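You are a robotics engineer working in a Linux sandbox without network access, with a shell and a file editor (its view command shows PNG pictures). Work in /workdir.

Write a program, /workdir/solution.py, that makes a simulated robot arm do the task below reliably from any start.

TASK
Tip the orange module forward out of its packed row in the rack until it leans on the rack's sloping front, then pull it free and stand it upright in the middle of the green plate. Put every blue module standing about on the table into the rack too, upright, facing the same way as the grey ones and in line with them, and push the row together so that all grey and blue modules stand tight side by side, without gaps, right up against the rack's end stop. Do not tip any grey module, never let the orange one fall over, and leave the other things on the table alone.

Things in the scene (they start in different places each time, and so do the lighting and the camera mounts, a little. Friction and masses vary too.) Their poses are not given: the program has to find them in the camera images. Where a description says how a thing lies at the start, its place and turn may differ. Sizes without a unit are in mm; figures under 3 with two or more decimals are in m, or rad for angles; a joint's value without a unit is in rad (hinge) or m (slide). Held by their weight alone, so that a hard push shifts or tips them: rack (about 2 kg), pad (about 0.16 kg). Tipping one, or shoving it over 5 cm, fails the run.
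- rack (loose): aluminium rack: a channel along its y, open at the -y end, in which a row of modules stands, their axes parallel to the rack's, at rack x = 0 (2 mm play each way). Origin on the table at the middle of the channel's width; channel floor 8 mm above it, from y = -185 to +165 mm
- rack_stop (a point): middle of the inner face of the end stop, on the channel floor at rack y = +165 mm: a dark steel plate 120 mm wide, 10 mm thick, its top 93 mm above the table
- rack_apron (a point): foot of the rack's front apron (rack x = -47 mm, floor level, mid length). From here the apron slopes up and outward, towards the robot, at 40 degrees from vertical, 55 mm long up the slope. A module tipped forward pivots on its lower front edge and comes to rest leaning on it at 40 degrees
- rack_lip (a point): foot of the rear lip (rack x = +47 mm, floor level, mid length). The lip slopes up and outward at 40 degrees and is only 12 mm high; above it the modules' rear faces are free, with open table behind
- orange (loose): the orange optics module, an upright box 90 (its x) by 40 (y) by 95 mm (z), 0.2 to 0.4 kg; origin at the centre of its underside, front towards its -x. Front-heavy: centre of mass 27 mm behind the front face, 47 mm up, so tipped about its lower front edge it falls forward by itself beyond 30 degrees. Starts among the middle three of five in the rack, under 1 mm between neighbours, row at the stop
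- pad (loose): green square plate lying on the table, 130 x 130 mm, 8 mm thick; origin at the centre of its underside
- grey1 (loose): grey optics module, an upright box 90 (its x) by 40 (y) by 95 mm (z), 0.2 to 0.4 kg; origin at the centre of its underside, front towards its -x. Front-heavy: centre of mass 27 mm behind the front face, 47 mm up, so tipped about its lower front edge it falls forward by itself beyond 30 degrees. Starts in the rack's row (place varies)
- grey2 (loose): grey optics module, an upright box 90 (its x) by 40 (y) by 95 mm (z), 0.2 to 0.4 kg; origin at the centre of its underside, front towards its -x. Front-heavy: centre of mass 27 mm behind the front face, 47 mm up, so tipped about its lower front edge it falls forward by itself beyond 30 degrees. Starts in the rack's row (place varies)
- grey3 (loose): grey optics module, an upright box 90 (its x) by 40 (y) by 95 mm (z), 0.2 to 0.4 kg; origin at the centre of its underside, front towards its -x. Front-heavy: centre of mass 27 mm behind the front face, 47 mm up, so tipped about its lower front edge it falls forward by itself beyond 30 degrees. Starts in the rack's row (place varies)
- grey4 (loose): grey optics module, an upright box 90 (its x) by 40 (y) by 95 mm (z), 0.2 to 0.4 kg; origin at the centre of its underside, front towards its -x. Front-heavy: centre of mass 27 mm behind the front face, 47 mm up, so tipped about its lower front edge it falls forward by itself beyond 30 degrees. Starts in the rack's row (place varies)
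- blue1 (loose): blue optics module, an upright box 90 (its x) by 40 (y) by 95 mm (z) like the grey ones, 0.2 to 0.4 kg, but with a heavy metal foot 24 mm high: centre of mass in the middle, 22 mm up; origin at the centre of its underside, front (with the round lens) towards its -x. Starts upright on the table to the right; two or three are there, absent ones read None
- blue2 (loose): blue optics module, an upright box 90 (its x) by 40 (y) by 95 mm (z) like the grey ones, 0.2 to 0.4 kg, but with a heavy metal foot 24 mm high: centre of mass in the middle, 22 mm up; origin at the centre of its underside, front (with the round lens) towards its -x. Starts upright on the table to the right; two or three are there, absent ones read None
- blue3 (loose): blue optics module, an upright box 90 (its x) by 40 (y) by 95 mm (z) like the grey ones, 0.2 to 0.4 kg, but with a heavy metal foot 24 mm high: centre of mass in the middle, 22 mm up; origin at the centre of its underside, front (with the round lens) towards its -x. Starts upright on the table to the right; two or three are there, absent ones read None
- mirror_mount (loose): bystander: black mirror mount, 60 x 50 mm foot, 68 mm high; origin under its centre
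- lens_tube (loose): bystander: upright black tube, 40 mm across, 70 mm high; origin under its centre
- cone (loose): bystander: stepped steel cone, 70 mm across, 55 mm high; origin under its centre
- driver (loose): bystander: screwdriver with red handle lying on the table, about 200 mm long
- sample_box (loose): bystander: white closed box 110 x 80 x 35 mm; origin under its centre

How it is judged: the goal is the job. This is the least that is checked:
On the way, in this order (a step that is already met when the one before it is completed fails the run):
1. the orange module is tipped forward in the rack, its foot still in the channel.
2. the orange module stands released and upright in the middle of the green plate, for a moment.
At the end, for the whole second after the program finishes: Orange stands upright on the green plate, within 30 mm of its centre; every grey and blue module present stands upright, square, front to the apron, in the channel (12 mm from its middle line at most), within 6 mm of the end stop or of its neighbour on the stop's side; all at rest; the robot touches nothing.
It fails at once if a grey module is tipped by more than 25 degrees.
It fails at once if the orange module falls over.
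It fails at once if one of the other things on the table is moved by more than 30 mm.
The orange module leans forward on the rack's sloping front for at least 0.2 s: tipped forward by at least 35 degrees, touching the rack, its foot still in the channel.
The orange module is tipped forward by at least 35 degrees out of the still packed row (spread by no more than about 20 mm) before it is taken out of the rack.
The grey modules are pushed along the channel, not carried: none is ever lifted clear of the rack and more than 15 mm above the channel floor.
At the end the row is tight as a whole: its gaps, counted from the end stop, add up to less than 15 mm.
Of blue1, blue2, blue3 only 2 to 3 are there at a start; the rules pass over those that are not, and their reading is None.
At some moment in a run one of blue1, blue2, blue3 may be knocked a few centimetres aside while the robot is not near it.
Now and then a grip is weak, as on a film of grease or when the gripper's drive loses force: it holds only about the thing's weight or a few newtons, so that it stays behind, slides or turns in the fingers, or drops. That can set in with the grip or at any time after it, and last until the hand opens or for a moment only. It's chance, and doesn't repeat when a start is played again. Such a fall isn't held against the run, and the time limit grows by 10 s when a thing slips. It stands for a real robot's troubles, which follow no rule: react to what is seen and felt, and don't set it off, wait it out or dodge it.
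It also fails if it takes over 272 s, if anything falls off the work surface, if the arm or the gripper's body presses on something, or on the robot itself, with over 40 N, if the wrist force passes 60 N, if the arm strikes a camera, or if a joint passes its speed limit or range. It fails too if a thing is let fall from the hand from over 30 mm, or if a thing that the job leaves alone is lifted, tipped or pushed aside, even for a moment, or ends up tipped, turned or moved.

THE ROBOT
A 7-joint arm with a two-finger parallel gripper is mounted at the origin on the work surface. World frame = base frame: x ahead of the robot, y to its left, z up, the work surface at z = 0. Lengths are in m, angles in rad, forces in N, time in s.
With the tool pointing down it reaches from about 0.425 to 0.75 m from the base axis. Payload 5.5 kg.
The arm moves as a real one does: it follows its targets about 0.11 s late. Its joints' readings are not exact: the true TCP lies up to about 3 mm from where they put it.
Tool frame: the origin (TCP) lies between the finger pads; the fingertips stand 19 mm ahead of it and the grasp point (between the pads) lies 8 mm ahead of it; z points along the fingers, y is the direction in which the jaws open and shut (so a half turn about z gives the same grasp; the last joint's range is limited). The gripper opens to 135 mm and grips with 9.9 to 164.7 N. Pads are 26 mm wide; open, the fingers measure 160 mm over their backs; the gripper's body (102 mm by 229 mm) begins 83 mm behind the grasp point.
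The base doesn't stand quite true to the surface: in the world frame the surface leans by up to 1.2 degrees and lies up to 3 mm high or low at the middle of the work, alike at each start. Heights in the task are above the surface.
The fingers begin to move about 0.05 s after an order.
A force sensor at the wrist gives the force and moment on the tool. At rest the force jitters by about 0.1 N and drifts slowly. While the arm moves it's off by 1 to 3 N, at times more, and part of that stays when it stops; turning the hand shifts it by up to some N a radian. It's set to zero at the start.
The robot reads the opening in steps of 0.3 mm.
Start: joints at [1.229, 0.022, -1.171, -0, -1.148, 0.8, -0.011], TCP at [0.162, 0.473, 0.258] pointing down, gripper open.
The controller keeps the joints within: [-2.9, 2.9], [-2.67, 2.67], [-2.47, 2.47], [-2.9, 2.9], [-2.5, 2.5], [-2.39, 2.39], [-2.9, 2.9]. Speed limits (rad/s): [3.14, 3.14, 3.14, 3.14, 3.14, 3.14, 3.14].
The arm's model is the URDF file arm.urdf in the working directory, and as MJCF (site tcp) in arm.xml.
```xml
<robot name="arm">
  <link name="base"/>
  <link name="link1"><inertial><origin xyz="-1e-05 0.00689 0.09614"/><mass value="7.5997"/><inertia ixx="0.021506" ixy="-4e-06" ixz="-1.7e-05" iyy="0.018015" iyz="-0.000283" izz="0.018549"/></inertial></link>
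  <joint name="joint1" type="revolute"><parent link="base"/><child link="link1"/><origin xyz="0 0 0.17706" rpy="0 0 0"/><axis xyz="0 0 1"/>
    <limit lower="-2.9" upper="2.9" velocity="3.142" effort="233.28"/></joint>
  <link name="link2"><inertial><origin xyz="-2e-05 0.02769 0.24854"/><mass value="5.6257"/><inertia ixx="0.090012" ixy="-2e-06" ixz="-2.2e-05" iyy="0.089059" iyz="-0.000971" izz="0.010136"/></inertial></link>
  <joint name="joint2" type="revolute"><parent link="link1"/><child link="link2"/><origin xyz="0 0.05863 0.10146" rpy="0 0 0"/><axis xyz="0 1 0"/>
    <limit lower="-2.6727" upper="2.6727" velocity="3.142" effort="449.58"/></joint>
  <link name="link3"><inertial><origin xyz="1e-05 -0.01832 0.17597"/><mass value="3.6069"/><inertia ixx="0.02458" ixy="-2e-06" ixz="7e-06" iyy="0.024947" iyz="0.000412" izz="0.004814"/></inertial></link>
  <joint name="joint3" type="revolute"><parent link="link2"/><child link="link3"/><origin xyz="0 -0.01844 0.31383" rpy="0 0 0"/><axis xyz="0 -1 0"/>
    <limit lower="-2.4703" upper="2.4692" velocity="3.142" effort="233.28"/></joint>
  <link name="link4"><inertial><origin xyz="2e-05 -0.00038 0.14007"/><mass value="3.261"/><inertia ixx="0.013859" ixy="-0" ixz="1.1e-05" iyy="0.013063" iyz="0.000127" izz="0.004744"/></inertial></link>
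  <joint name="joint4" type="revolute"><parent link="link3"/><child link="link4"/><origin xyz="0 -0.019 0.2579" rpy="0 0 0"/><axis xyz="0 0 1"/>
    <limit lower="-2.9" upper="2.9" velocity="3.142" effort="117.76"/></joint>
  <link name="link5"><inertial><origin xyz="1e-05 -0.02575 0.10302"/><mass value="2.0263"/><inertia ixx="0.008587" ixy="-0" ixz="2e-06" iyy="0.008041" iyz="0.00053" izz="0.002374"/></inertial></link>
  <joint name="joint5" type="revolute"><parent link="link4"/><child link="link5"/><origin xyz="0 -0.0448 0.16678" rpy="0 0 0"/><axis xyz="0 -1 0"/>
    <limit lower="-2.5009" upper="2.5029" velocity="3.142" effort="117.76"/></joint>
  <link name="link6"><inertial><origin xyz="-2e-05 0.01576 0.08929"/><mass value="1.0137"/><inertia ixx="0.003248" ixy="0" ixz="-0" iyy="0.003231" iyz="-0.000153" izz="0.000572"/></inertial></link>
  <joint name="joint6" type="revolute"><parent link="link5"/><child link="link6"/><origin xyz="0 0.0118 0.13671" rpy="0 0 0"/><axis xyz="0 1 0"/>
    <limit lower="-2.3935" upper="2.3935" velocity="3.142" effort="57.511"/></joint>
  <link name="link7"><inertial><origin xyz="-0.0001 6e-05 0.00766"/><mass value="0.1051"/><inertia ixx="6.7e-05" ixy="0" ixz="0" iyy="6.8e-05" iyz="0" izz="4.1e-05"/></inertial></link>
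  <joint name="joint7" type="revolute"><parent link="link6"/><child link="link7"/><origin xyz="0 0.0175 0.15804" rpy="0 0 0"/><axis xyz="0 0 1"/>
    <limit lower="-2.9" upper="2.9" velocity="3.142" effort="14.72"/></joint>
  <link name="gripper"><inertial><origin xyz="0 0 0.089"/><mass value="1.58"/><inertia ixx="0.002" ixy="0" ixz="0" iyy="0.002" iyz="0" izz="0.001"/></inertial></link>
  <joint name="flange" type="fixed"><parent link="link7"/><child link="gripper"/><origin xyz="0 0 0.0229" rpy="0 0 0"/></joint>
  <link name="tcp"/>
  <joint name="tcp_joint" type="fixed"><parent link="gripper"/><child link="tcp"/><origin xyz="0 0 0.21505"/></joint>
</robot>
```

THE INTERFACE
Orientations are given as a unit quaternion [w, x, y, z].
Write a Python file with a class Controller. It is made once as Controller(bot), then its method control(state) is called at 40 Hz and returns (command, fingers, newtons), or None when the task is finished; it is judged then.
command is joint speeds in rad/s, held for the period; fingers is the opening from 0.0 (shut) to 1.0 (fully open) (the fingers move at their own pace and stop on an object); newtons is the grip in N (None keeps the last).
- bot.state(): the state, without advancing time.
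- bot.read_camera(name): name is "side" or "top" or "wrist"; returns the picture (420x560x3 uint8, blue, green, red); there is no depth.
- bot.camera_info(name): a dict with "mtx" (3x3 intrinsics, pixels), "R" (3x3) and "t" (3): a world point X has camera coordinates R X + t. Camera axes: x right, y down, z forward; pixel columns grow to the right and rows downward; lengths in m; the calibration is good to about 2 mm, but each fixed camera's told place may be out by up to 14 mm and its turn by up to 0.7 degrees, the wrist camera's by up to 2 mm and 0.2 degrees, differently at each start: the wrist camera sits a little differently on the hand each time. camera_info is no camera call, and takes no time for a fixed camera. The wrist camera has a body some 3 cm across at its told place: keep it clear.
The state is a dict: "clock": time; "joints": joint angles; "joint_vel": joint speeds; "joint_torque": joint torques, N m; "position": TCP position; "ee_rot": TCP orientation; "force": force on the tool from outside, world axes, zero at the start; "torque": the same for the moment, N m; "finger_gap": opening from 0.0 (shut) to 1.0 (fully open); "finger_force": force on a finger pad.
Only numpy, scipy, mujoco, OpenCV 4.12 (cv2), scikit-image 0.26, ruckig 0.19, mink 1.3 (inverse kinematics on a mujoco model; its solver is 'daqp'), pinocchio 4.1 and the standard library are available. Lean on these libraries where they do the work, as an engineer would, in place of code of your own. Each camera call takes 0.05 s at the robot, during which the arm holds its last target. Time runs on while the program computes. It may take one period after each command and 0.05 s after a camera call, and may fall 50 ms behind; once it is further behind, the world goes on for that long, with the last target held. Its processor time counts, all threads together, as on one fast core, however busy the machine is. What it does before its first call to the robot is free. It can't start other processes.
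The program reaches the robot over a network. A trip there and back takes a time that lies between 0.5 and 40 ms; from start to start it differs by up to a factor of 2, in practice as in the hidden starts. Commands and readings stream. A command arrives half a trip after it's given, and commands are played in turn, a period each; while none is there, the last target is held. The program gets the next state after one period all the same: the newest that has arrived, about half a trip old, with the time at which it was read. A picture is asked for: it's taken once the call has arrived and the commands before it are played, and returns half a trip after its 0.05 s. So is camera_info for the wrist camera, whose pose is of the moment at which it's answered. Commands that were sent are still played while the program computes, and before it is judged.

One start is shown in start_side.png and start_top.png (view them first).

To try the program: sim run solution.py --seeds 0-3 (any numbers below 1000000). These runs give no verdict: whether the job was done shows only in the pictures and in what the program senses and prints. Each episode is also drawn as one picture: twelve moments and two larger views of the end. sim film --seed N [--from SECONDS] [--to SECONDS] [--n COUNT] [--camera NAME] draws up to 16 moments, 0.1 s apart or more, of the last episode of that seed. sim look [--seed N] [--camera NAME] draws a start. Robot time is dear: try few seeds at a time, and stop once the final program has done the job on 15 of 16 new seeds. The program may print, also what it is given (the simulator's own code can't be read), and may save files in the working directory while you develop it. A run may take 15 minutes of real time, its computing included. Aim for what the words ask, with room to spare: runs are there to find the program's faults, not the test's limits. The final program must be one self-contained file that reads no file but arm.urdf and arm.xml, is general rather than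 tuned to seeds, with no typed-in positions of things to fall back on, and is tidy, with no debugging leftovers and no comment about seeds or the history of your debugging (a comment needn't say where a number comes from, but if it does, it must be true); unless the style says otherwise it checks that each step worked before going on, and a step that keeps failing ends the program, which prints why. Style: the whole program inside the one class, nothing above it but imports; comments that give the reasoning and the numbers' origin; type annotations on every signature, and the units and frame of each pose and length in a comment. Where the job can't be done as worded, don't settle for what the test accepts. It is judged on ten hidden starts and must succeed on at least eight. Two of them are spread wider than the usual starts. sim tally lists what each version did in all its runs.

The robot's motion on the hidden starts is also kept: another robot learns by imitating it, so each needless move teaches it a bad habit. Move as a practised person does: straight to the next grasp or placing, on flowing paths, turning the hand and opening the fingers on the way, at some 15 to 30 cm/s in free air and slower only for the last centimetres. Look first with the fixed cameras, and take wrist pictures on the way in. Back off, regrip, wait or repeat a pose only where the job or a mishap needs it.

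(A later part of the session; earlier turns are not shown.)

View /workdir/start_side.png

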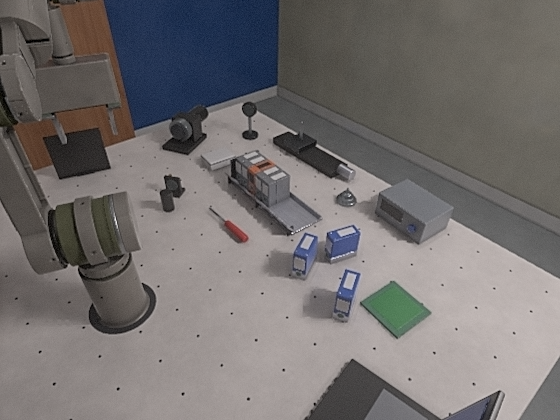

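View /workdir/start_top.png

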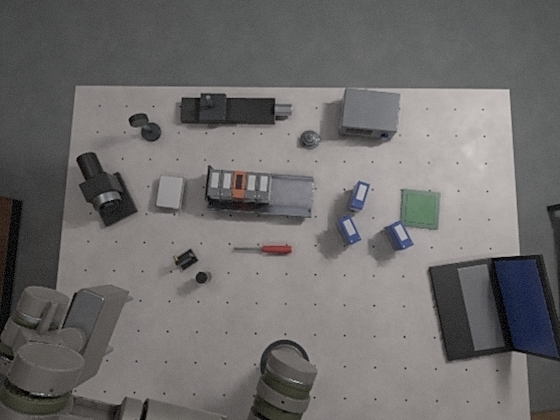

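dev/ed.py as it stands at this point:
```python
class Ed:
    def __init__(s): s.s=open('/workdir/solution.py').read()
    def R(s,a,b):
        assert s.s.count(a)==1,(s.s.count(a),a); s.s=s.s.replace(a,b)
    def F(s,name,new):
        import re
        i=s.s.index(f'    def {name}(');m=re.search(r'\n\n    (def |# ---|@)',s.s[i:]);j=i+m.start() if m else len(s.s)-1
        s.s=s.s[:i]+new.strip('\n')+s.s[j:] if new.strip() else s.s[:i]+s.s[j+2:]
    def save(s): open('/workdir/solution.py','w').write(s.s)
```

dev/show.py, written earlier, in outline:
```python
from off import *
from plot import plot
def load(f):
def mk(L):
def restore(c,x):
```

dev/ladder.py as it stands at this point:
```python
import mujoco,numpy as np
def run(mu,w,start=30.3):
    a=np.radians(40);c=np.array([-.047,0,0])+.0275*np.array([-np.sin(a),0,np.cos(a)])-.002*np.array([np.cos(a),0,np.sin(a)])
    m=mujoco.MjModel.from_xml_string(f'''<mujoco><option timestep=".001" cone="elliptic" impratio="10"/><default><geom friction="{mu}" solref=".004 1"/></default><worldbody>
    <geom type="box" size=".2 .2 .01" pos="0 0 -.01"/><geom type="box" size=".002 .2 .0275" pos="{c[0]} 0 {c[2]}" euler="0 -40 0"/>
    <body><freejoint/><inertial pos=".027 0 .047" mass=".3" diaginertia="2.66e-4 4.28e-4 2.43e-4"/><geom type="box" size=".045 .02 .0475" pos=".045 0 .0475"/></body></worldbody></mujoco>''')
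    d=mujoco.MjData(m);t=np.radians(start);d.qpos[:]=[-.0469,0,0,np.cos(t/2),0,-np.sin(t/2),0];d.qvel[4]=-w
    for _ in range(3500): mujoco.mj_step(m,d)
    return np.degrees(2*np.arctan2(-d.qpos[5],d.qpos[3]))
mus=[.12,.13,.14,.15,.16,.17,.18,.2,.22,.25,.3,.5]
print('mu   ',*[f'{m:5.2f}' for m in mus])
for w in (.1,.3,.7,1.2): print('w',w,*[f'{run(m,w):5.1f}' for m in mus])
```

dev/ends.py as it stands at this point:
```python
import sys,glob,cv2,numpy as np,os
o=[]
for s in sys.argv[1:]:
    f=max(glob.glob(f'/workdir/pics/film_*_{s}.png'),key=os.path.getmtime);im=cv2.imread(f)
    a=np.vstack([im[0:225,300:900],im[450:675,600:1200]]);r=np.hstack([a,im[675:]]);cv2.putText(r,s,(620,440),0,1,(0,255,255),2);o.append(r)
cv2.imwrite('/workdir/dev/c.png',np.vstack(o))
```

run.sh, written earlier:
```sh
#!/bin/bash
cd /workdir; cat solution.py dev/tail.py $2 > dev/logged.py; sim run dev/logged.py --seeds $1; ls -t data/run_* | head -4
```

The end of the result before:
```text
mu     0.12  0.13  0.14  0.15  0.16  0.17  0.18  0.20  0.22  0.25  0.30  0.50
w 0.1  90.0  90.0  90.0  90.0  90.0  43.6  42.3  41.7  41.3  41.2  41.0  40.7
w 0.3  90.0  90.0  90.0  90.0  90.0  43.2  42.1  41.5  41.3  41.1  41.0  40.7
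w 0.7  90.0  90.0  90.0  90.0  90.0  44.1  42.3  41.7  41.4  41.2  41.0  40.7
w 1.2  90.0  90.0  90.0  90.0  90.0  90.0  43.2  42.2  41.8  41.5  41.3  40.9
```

```bash
cd /workdir && cp solution.py dev/v1.py && cat > dev/e16.py <<'E'
from ed import Ed
e=Ed();R=e.R;F=e.F
R('''            if abs(lean) < np.radians(55):
                # In line with the module and above its centre of mass, where it hangs
                # upright even in a weak grip. At this depth the fingertips stay 6 mm
                # ahead of the leaning orange module's neighbours.
                over = self.BALANCE if name == "orange" and axis == 1 else 0.0
                point, tilts = self._place(module, [over, 0, 0.069]), [lean, 0.75 * lean, 0.5 * lean]
''','''            if abs(lean) < np.radians(66):
                # In line with the module and above its centre of mass, where it hangs
                # upright even in a weak grip. At the first height the fingertips stay 6 mm
                # ahead of the leaning orange module's neighbours. On a slippery floor its
                # foot slides back, up to a lean of 64 degrees, and less of it stands out.
                over = self.BALANCE if name == "orange" and axis == 1 else 0.0
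                points = self._place(module, [[over, 0, height] for height in (0.069, 0.077, 0.084)])
                steepest = np.clip(lean, -0.8, 0.8)  # rad: keeps the camera above the bystanders
                tilts = [share * steepest for share in (1.0, 0.75, 0.5)]
''')
R('''                point = self._place(module, [0, 0, 0.058]) + [0, 0, 0.005]
''','''                points = self._place(module, [[0, 0, 0.058]]) + [0, 0, 0.005]
''')
R('''            holds += [(self._backed(np.r_[point, yaw, tilt], self.PAD), axis) for tilt in tilts]
''','''            holds += [(self._backed(np.r_[point, yaw, tilt], self.PAD), axis)
                      for tilt in tilts for point in points]
''')
R('''        yield from self._go(self._finger(module, 0.0, self.SIZE[2] + 0.022, self.LEAN), lead=0.3)
''','''        # Up and a little off the face: a push above the apron would lever the foot out.
        yield from self._go(self._finger(module, 0.004, self.SIZE[2] + 0.022, self.LEAN), lead=0.3)
''')
e.save()
E
cd dev; python e16.py; cd ..; cat > dev/t21.py <<'E'
from show import *
for n in (-1,-2,-4,-6):
  L=load(files()[n]);c=mk(L)
  y=[x for x in L if x[0]=='pic' and x[5]=='_enter_slanted'][0];restore(c,y);c.homes=[]
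  ys=c._in_row(c.modules['orange'])[1]
  for th in (40,44,48,52,56,60,63):
    t=np.radians(th);m=c._tipped(c._slot(ys)@c._pose([-.0824+.0421*np.tan(t)+.045,0,0],[0,0,0]),t);c.modules['orange']=m
    try:
        t0=time.process_time();g=c._plan('orange');T=c._tool_at(g.hand);t0=time.process_time()-t0
        fin=c._hand(g.spot@np.linalg.inv(m)@T)
        inner=.028;f=c._lattice([-.013,inner,-.075],[.013,inner+.0125,.019]);pts=np.vstack([f,f*[1,-1,1]])
        print(n,th,'pad',(c._place(np.linalg.inv(m),c._place(T,[0,0,.008]))*1e3).round(0),'tilt',round(np.degrees(g.hand[4])),'final',np.degrees(fin[3:]).round(),'room',round(c._room('orange',c._place(T,pts))*1e3,1),'cam z',round(c._place(T,c.mount[:3,3])[2]*1e3),c._in_slot(m),round(t0,3))
    except Exception as e: print(n,th,e)
E
python dev/t21.py; cat >> dev/ladder.py <<'E'
for w in (.2,.4,.7):
    lo,hi=.15,.2
    for _ in range(9):
        m=(lo+hi)/2
        if run(m,w)>70: lo=m
        else: hi=m
    print(w,round(hi,4))
E
python dev/ladder.py | tail -3
```

```text
-1 40 pad [-18.   0.  69.] tilt 40 final [-5.  0.] room 8.7 cam z 156 True 0.025
-1 44 pad [-18.   0.  69.] tilt 44 final [-5.  0.] room 8.3 cam z 140 True 0.032
-1 48 pad [-18.  -0.  69.] tilt 46 final [-5. -2.] room 6.9 cam z 132 True 0.023
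-1 52 pad [-18.   0.  69.] tilt 46 final [-5. -6.] room 4.3 cam z 130 True 0.022
-1 56 pad [-18.  -0.  77.] tilt 46 final [ -5. -10.] room 6.8 cam z 131 True 0.019
-1 60 pad [-18.  -0.  84.] tilt 46 final [ 85. -14.] room 6.8 cam z 131 True 0.02
-1 63 there is no room to grasp it
-2 40 pad [-18.   0.  69.] tilt 40 final [-15.   0.] room 8.7 cam z 155 True 0.02
-2 44 pad [-18.   0.  69.] tilt 44 final [-15.  -0.] room 8.3 cam z 140 True 0.021
-2 48 pad [-18.   0.  69.] tilt 46 final [-15.  -2.] room 6.9 cam z 132 True 0.024
-2 52 pad [-18.   0.  69.] tilt 46 final [-15.  -6.] room 4.3 cam z 129 True 0.026
-2 56 pad [-18.   0.  77.] tilt 46 final [-15. -10.] room 6.8 cam z 131 True 0.038
-2 60 pad [-18.   0.  84.] tilt 46 final [ 75. -14.] room 6.8 cam z 131 True 0.042
-2 63 there is no room to grasp it
-4 40 pad [-18.   0.  69.] tilt 40 final [-3.  0.] room 8.7 cam z 154 True 0.023
-4 44 pad [-18.   0.  69.] tilt 44 final [-3.  0.] room 8.3 cam z 139 True 0.019
-4 48 pad [-18.   0.  69.] tilt 46 final [-3. -2.] room 6.9 cam z 130 True 0.02
-4 52 pad [-18.  -0.  69.] tilt 46 final [-3. -6.] room 4.3 cam z 128 True 0.019
-4 56 pad [-18.  -0.  77.] tilt 46 final [ -3. -10.] room 6.8 cam z 130 True 0.026
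-4 60 pad [-18.   0.  84.] tilt 46 final [ 87. -14.] room 6.8 cam z 129 True 0.02
-4 63 there is no room to grasp it
-6 40 pad [-18.  -0.  69.] tilt 40 final [12.  0.] room 8.7 cam z 155 True 0.021
-6 44 pad [-18.   0.  69.] tilt 44 final [12.  0.] room 8.3 cam z 139 True 0.019
-6 48 pad [-18.  -0.  69.] tilt 46 final [12. -2.] room 6.9 cam z 131 True 0.02
-6 52 pad [-18.  -0.  69.] tilt 46 final [12. -6.] room 4.3 cam z 128 True 0.02
-6 56 pad [-18.  -0.  77.] tilt 46 final [ 12. -10.] room 6.8 cam z 130 True 0.019
-6 60 pad [-18.  -0.  84.] tilt 46 final [ 12. -14.] room 6.8 cam z 130 True 0.018
-6 63 there is no room to grasp it
0.2 0.1683
0.4 0.1711
0.7 0.1695
```

```bash
cd /workdir/dev && cat > e17.py <<'E'
from ed import Ed
e=Ed();R=e.R;F=e.F
R('''                points = self._place(module, [[over, 0, height] for height in (0.069, 0.077, 0.084)])
''','''                points = self._place(module, [[over, 0, 0.069], [over, 0, 0.077], [over, 0, 0.084],
                                              [1.5 * over, 0, 0.084]])
''')
R('At the first height the','At the first point the')
e.save()
E
python e17.py; cd ..; python dev/t21.py | grep ' 63 '; dev/run.sh 503,400 | grep -v '^data'; python dev/ends.py 503 400
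```

View /workdir/dev/c.png

```text
-1 63 pad [-27.   0.  84.] tilt 46 final [ 85. -17.] room 4.5 cam z 120 True 0.039
-2 63 pad [-27.   0.  84.] tilt 46 final [ 75. -17.] room 4.5 cam z 119 True 0.039
-4 63 pad [-27.  -0.  84.] tilt 46 final [ 87. -17.] room 4.5 cam z 118 True 0.041
-6 63 pad [-27.  -0.  84.] tilt 46 final [ 12. -17.] room 4.5 cam z 119 True 0.038
seed 503: ran (36.54 s, 0.28 s of it while the program computed)
  peaks (forces smoothed over 0.04 s; joint_speed as a share of its limit): {'wrist_N': 12.09, 'joint_speed': 0.75}
  printed:
    5.6 s, orange: it does not lean or lie as expected
    orange leans by 60 degrees
    orange has slipped by 10 mm in the fingers
    orange stands 1 mm off the plate's centre
    blue2 is against the row, 0.9 mm from where that was expected
    26.6 s, blue1: it slipped out of the fingers
    blue1 is against the row, 1.6 mm from where that was expected
    Done: the orange module is on the plate and the row is tight.
seed 400: ran (31.22 s, 0.2 s of it while the program computed)
  peaks (forces smoothed over 0.04 s; joint_speed as a share of its limit): {'wrist_N': 14.24, 'joint_speed': 0.61}
  printed:
    orange leans by 42 degrees
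    orange stands 0 mm off the plate's centre
    blue1 is against the row, 3.6 mm from where that was expected
    blue2 is against the row, 0.2 mm from where that was expected
    Done: the orange module is on the plate and the row is tight.
seed 400 drawn, picture: /workdir/pics/film_38_400.png
seed 503 drawn, picture: /workdir/pics/film_38_503.png
2 run
```

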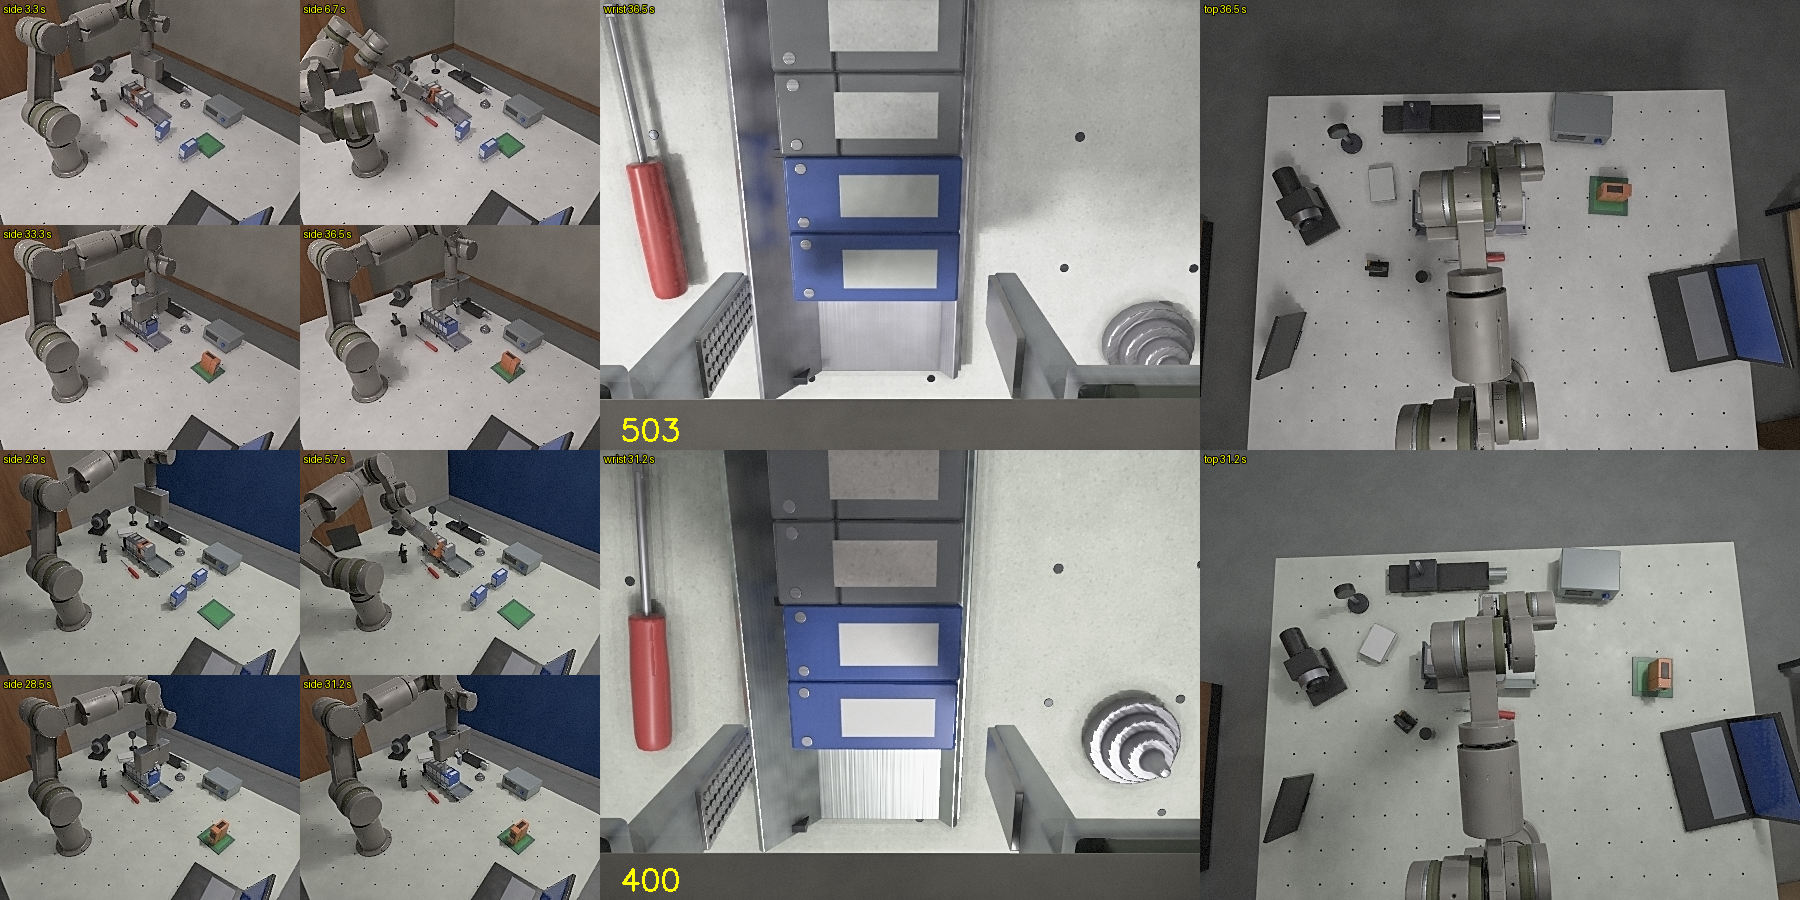

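```bash
cd /workdir && for i in -1 -2; do python dev/show.py $i 0 99 > /tmp/o$i; if grep -q _search /tmp/o$i; then K=$i; fi; done; python dev/show.py $K 5 32 | cut -c1-130; md5sum solution.py; sim run solution.py --seeds 600-603 | grep -v drawn; python dev/ends.py 600 601 602 603
```

View /workdir/dev/b.png

View /workdir/dev/c.png

```text
5.01 _fetch/_enter_slanted/_go [515.2 161.9 177.6  -0.1  20.6] [-0.1  0.   0.5] cpu 1
5.63 _back_off/_withdraw/_go [447.3 162.  129.9  -0.1  40. ] [-0.8  0.8 -1.3] cpu 24
6.16 _fetch/_enter_slanted/_go [417.  162.1 165.7  -0.1  40. ] [ 1.  -0.1 -0.5] cpu 34
7.65 _fetch/_grip/_wait [480.5 161.4  76.7  -1.3  45.8] [ 1.  -0.1 -0.4] cpu 1
8.07 _stand/_lift/_go [480.4 161.4  76.7  -1.3  45.8] [0.  0.3 0.9] cpu 0
8.75 _stand/_go [442.8 161.5 150.7  -1.3  45.8] [ 1.   2.1 -1.8] cpu 0
11.30 _stand/_swoop/_go [ 599.1 -365.9  219.2   82.9  -12.5] [-0.3 -2.2 -1.7] cpu 19
12.38 _stand/_feel [ 604.8 -385.5  110.9   85.3   -7.8] [-0.   0.6 -3.8] cpu 0
13.05 _stand/_release/_wait [ 604.8 -385.5  105.8   85.3   -7.8] [-2.1  0.8  7. ] cpu 0
13.20 _stand/_withdraw/_go [ 604.8 -385.5  105.9   85.3   -7.8] [ 0.  -0.9 -0.5] cpu 28
13.72 _fetch/_sight/_travel [ 605.3 -379.2  152.3   85.3   -7.8] [ 0.3  0.  -1.8] cpu 8
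15.74 _fetch/_swoop/_go [ 469.7 -343.3  189.4  -89.7   -0.2] [-0.6 -0.2 -0.1] cpu 46
16.82 _fetch/_grip/_wait [ 465.8 -345.4   70.7  -95.2    0. ] [ 0.7 -0.1 -0.8] cpu 1
17.27 _seat/_lift/_go [ 465.8 -345.4   70.7  -95.2    0. ] [ 0.3 -0.5 -2.3] cpu 0
17.74 _seat/_go [ 465.8 -345.4  137.7  -95.2    0. ] [ 0.1  0.8 -3.9] cpu 1
19.34 _seat/_swoop/_go [554.5  15.7 197.9 -90.3  -0. ] [ 1.8  2.2 -3.5] cpu 35
20.28 _seat/_go [557.8  23.4  81.7 -90.1  -0.6] [ 0.5 -0.8 -4.3] cpu 30
21.51 _seat/_feel [556.7  82.8  79.9 -90.1  -0.6] [ 0.5 -0.  -2.9] cpu 2
22.73 _seat/_release/_wait [556.7  85.3  78.5 -90.1  -0.6] [-2.4 -4.6  8.8] cpu 0
22.88 _seat/_withdraw/_go [556.7  85.3  78.5 -90.1  -0.6] [-0.8  0.3 -0.4] cpu 18
23.35 _fetch/_sight/_travel [556.7  85.3 122.4 -90.1  -0.6] [-0.2 -0.3 -0.6] cpu 4
24.55 _fetch/_swoop/_go [ 466.7 -154.6  188.6  -78.8   -0. ] [-1.  -1.5  0.5] cpu 56
25.60 _fetch/_grip/_wait [ 460.3 -166.3   75.9  -79.6    0. ] [ 0.1  0.6 -0.2] cpu 0
26.05 _seat/_lift/_go [ 460.3 -166.3   75.9  -79.6    0. ] [-0.3 -0.  -3. ] cpu 3
26.52 _seat/_go [ 460.3 -166.3  142.2  -79.6    0. ] [ 0.8  0.3 -2.5] cpu 1
26.60 _back_off/_wait [ 460.5 -166.   154.6  -79.6    0. ] [ 0.3  0.3 -0.2] cpu 2
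26.80 _fetch/_search/_travel [ 460.5 -166.   154.6  -79.6    0. ] [-0.4  0.1 -0.3] cpu 3
27.65 _fetch/_sight/_travel [ 464.3 -195.4  240.   -79.6    0. ] [-0.8 -0.3  0.1] cpu 314
28.27 _fetch/_swoop/_go [ 459.  -175.9  202.8  -79.1    0. ] [ 0.7 -0.9  0. ] cpu 63
29.32 _fetch/_grip/_wait [ 456.3 -167.1   73.4  -78.9    0. ] [ 1.2 -0.7 -1. ] cpu 0
29.77 _seat/_lift/_go [ 456.4 -167.1   73.4  -78.9    0. ] [-0.6 -0.4 -2.3] cpu 2
30.24 _seat/_go [ 456.4 -167.1  140.1  -78.9    0. ] [ 0.2  0.  -3.3] cpu 1
31.27 _seat/_swoop/_go [551.5  19.7 196.5 -89.5  -0. ] [ 0.9 -0.4 -4.2] cpu 25
1167b5fcf907692f8033e449fc3df78a  solution.py
seed 600: ran (39.51 s, 0.23 s of it while the program computed)
  peaks (forces smoothed over 0.04 s; joint_speed as a share of its limit): {'wrist_N': 16.42, 'joint_speed': 0.56}
  printed:
    orange leans by 41 degrees
    orange stands 1 mm off the plate's centre
    blue1 is against the row, 3.6 mm from where that was expected
    blue3 is against the row, 2.1 mm from where that was expected
    blue2 is against the row, 1.5 mm from where that was expected
    Done: the orange module is on the plate and the row is tight.
seed 601: ran (30.53 s, 0.25 s of it while the program computed)
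  peaks (forces smoothed over 0.04 s; joint_speed as a share of its limit): {'wrist_N': 7.64, 'joint_speed': 0.7}
  printed:
    orange leans by 43 degrees
    orange stands 1 mm off the plate's centre
    blue2 is against the row, 0.0 mm from where that was expected
    blue1 is against the row, 0.9 mm from where that was expected
    Done: the orange module is on the plate and the row is tight.
seed 602: ran (39.23 s, 0.23 s of it while the program computed)
  peaks (forces smoothed over 0.04 s; joint_speed as a share of its limit): {'wrist_N': 13.54, 'joint_speed': 0.56}
  printed:
    orange leans by 40 degrees
    orange has slipped by 8 mm in the fingers
    orange stands 1 mm off the plate's centre
    blue1 is against the row, 0.1 mm from where that was expected
    blue2 is against the row, 2.1 mm from where that was expected
    blue3 is against the row, 0.4 mm from where that was expected
    Done: the orange module is on the plate and the row is tight.
seed 603: ran (39.41 s, 0.19 s of it while the program computed)
  peaks (forces smoothed over 0.04 s; joint_speed as a share of its limit): {'wrist_N': 14.05, 'joint_speed': 0.55}
  printed:
    orange leans by 41 degrees
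    orange stands 1 mm off the plate's centre
    blue3 is against the row, 0.3 mm from where that was expected
    blue1 is against the row, 0.9 mm from where that was expected
    blue2 is against the row, 0.2 mm from where that was expected
    Done: the orange module is on the plate and the row is tight.
4 run
```

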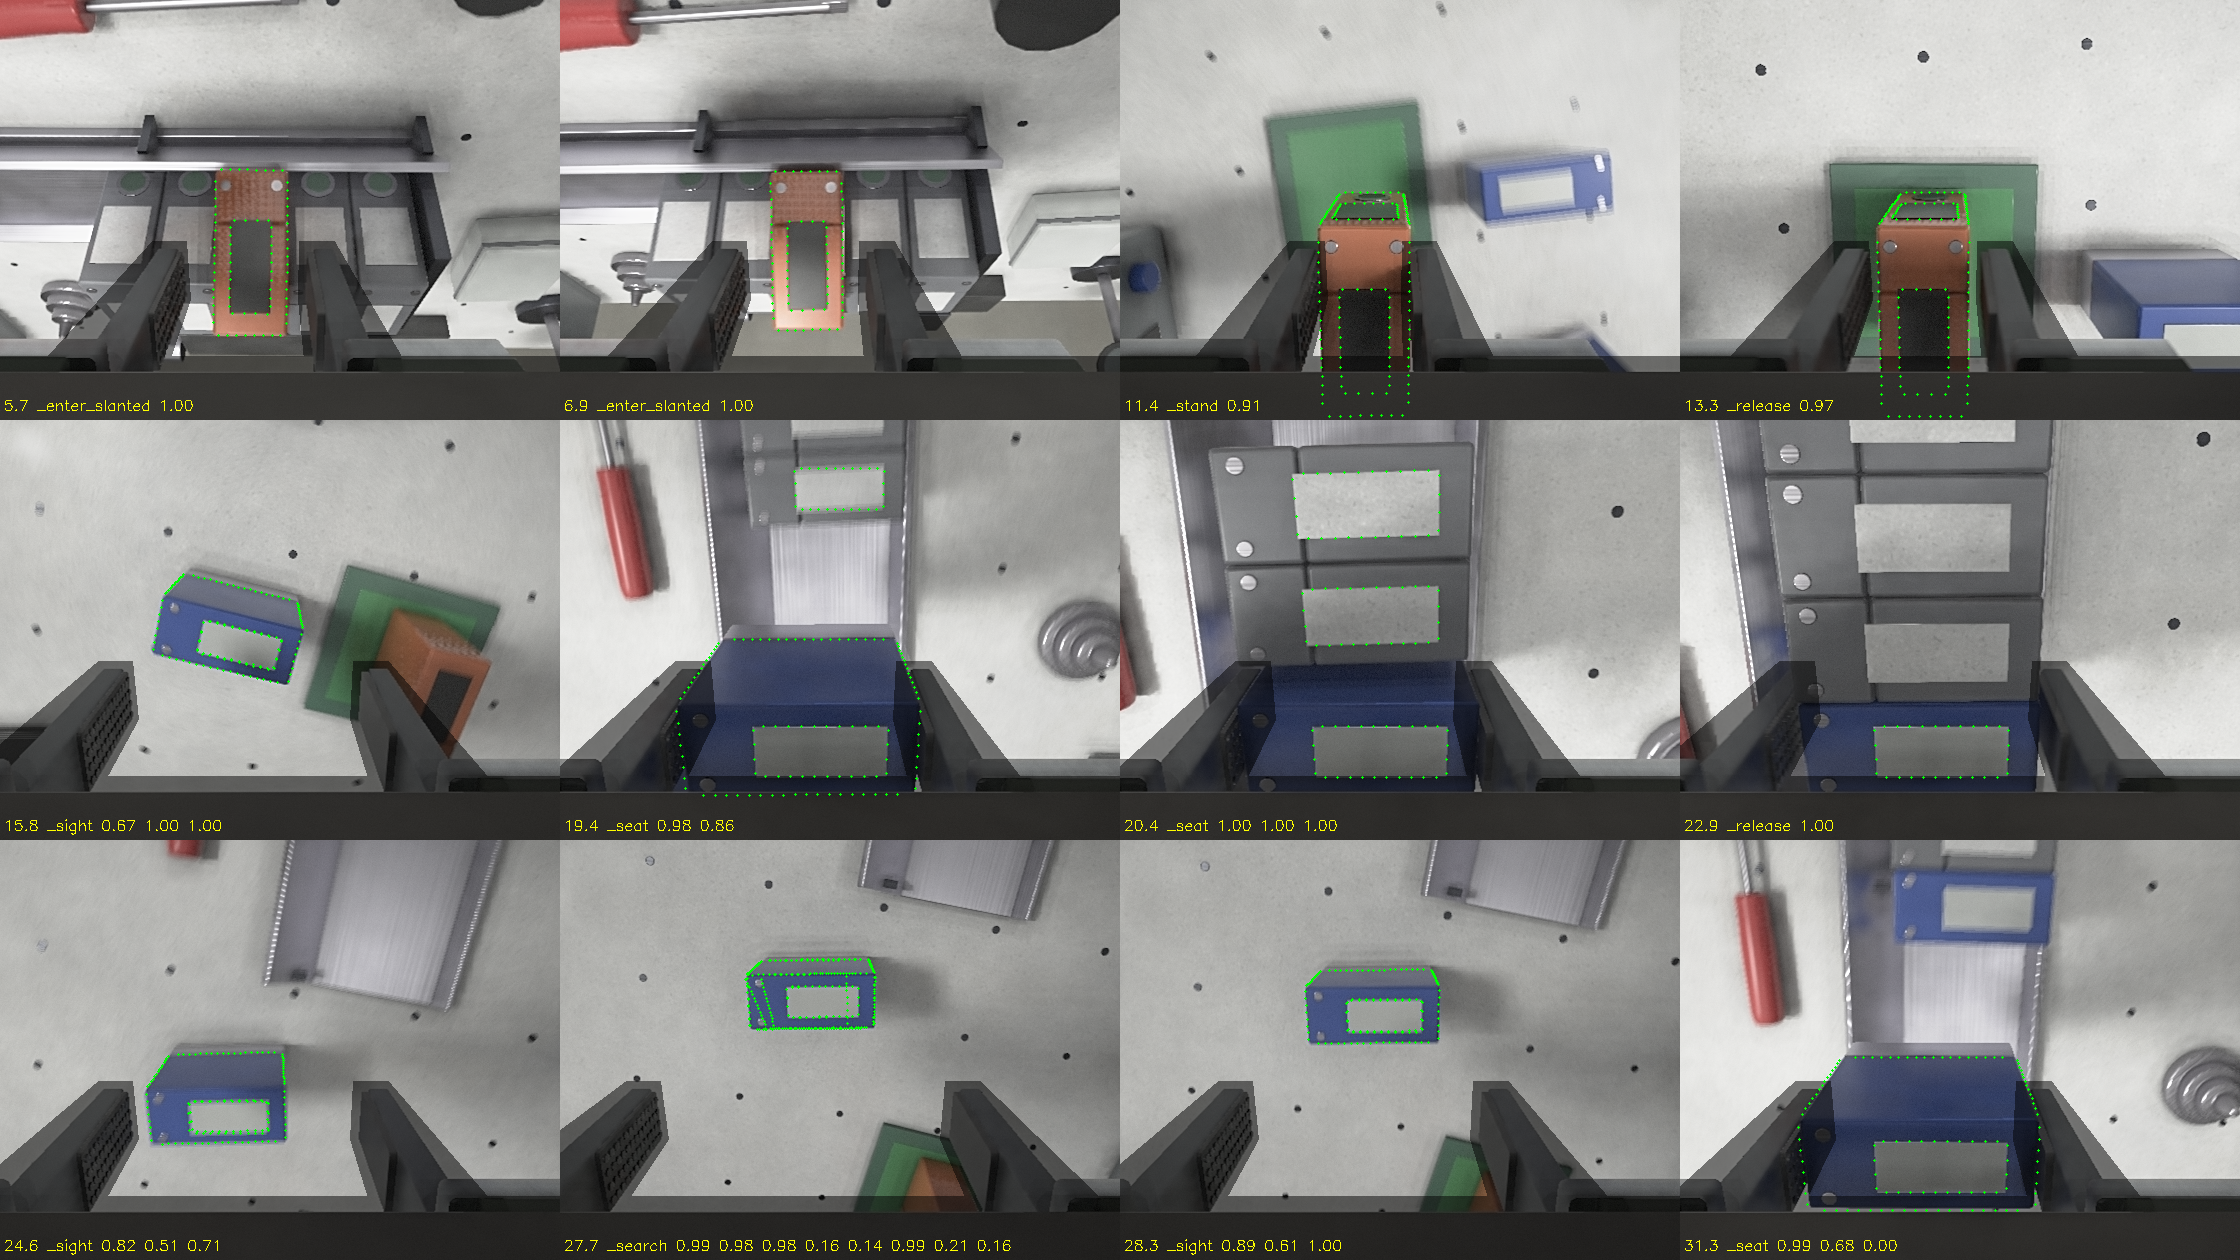

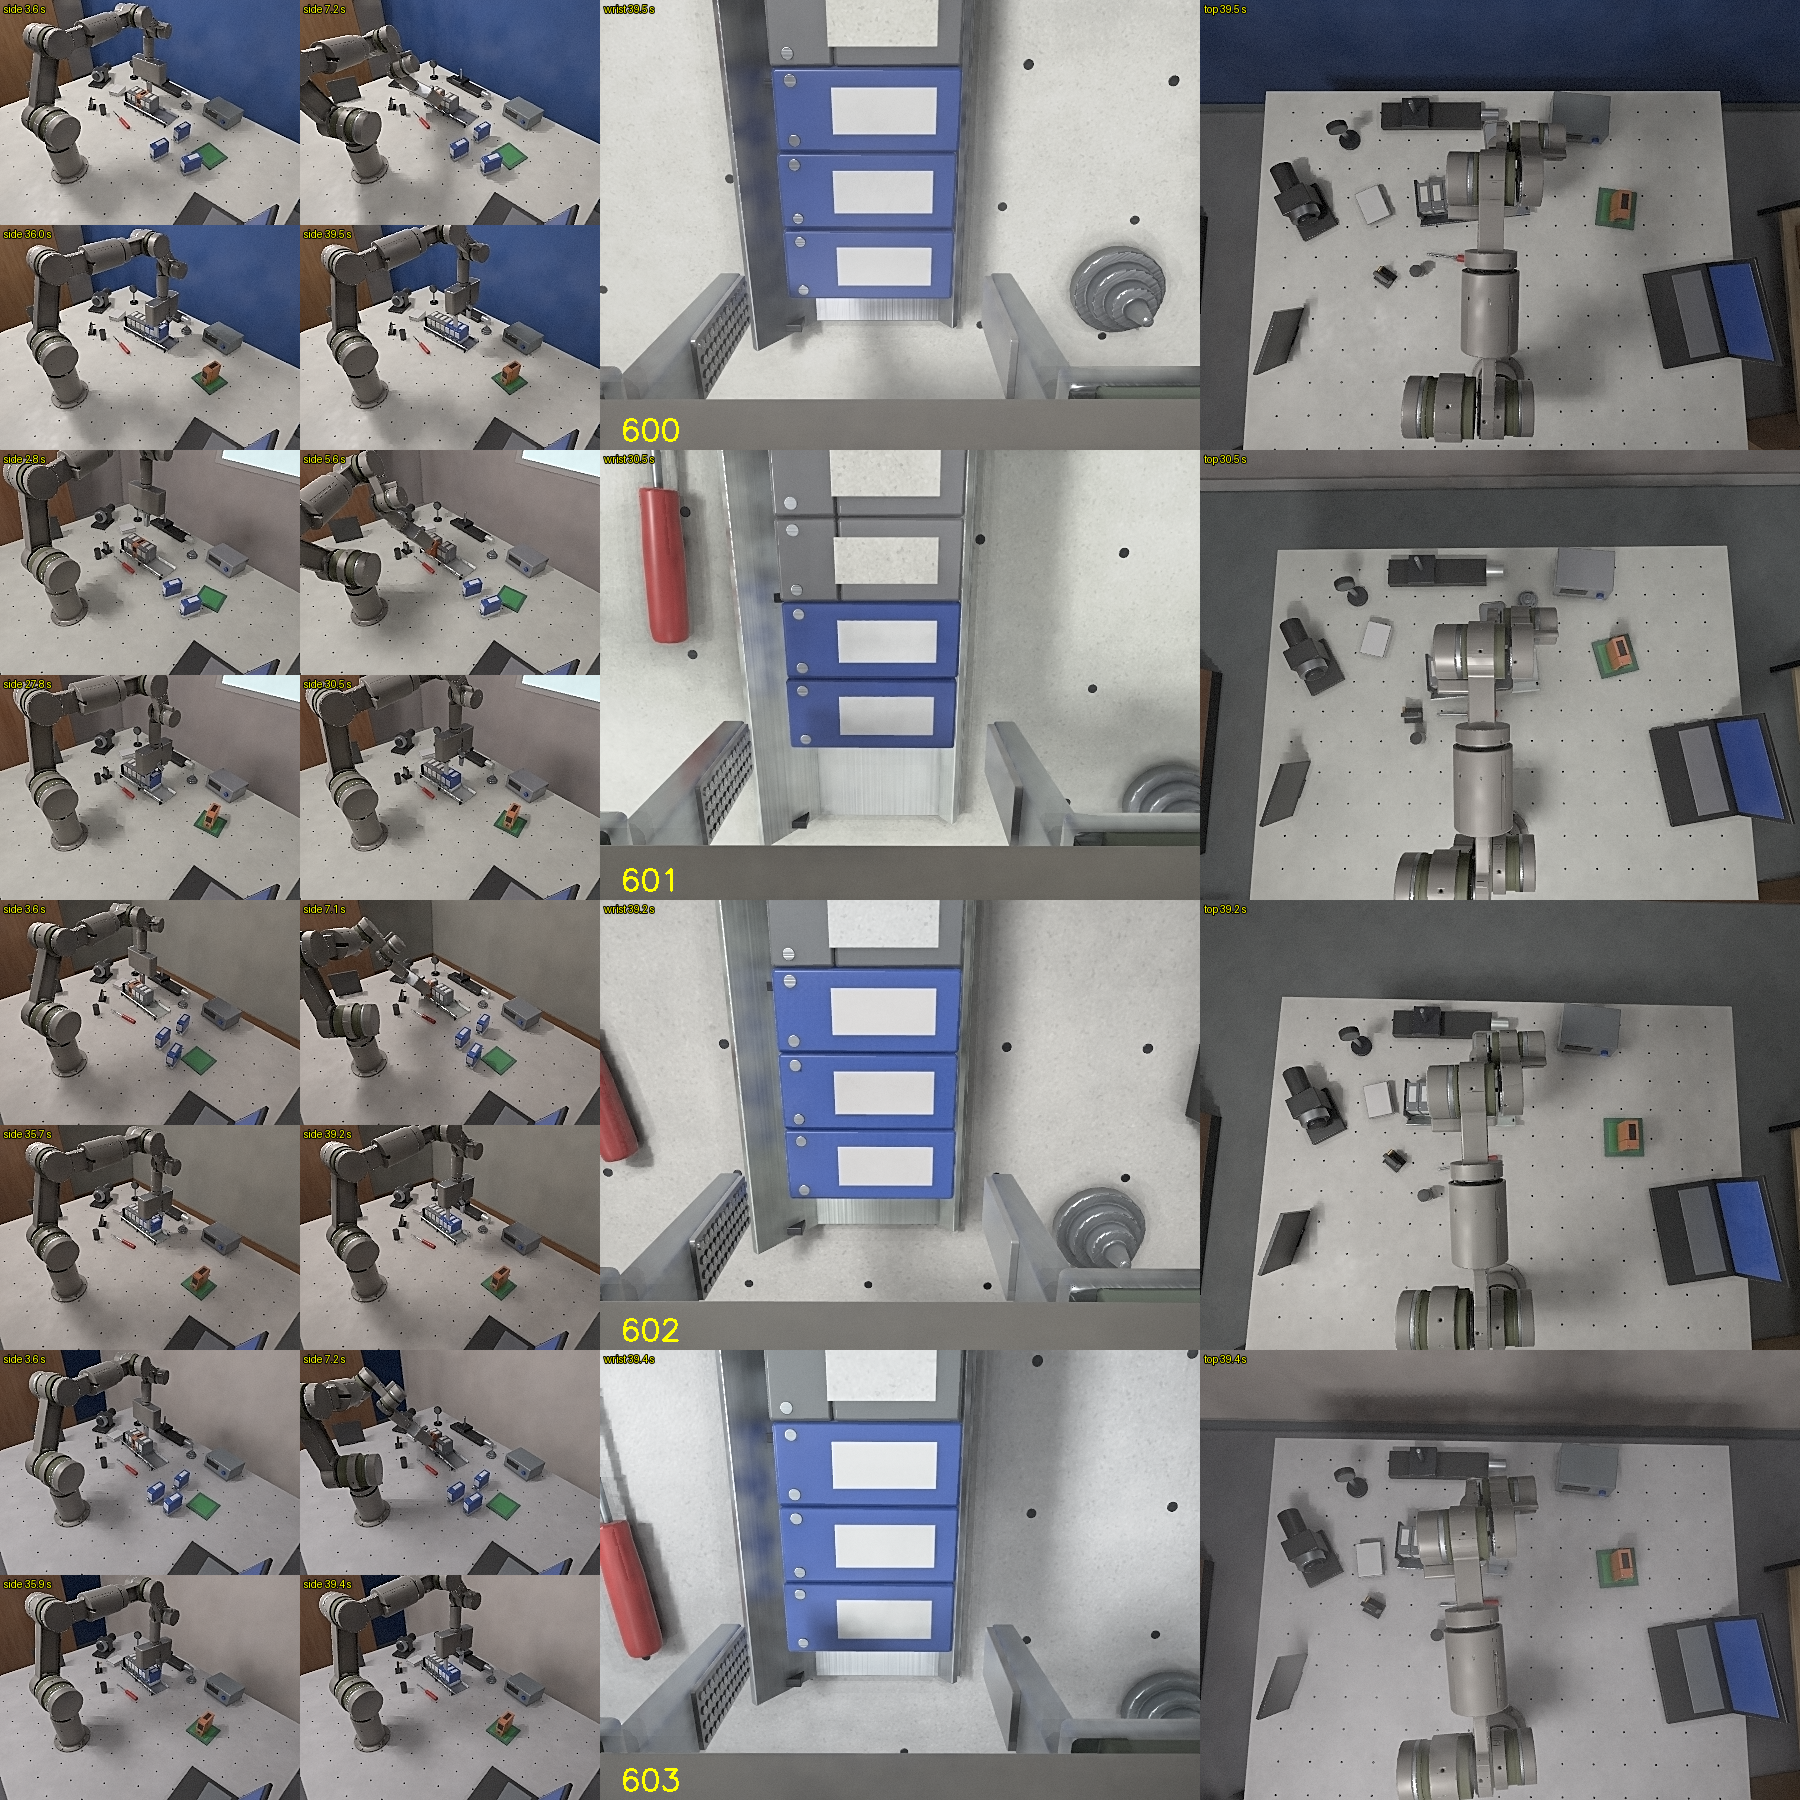

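```bash
cd /workdir && sim run solution.py --seeds 604-607 | grep -v drawn; python dev/ends.py 604 605 606 607
```

View /workdir/dev/c.png

```text
seed 604: ran (37.63 s, 0.19 s of it while the program computed)
  peaks (forces smoothed over 0.04 s; joint_speed as a share of its limit): {'wrist_N': 12.98, 'joint_speed': 0.62}
  printed:
    orange leans by 42 degrees
    orange stands 1 mm off the plate's centre
    blue2 is against the row, 4.0 mm from where that was expected
    blue3 is against the row, 1.2 mm from where that was expected
    blue1 is against the row, 0.6 mm from where that was expected
    Done: the orange module is on the plate and the row is tight.
seed 605: ran (30.17 s, 0.17 s of it while the program computed)
  peaks (forces smoothed over 0.04 s; joint_speed as a share of its limit): {'wrist_N': 13.96, 'joint_speed': 0.66}
  printed:
    orange leans by 44 degrees
    orange stands 1 mm off the plate's centre
    blue2 is against the row, 0.1 mm from where that was expected
    blue1 is against the row, 1.1 mm from where that was expected
    Done: the orange module is on the plate and the row is tight.
seed 606: ran (39.8 s, 0.2 s of it while the program computed)
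  peaks (forces smoothed over 0.04 s; joint_speed as a share of its limit): {'wrist_N': 14.45, 'joint_speed': 0.54}
  printed:
    orange leans by 42 degrees
    orange stands 1 mm off the plate's centre
    blue1 is against the row, 2.6 mm from where that was expected
    blue3 is against the row, 0.6 mm from where that was expected
    blue2 is against the row, 0.0 mm from where that was expected
    Done: the orange module is on the plate and the row is tight.
seed 607: ran (29.72 s, 0.23 s of it while the program computed)
  peaks (forces smoothed over 0.04 s; joint_speed as a share of its limit): {'wrist_N': 12.47, 'joint_speed': 0.58}
  printed:
    orange leans by 40 degrees
    orange stands 1 mm off the plate's centre
    blue2 is against the row, 0.5 mm from where that was expected
    blue1 is against the row, 0.1 mm from where that was expected
    Done: the orange module is on the plate and the row is tight.
4 run
```

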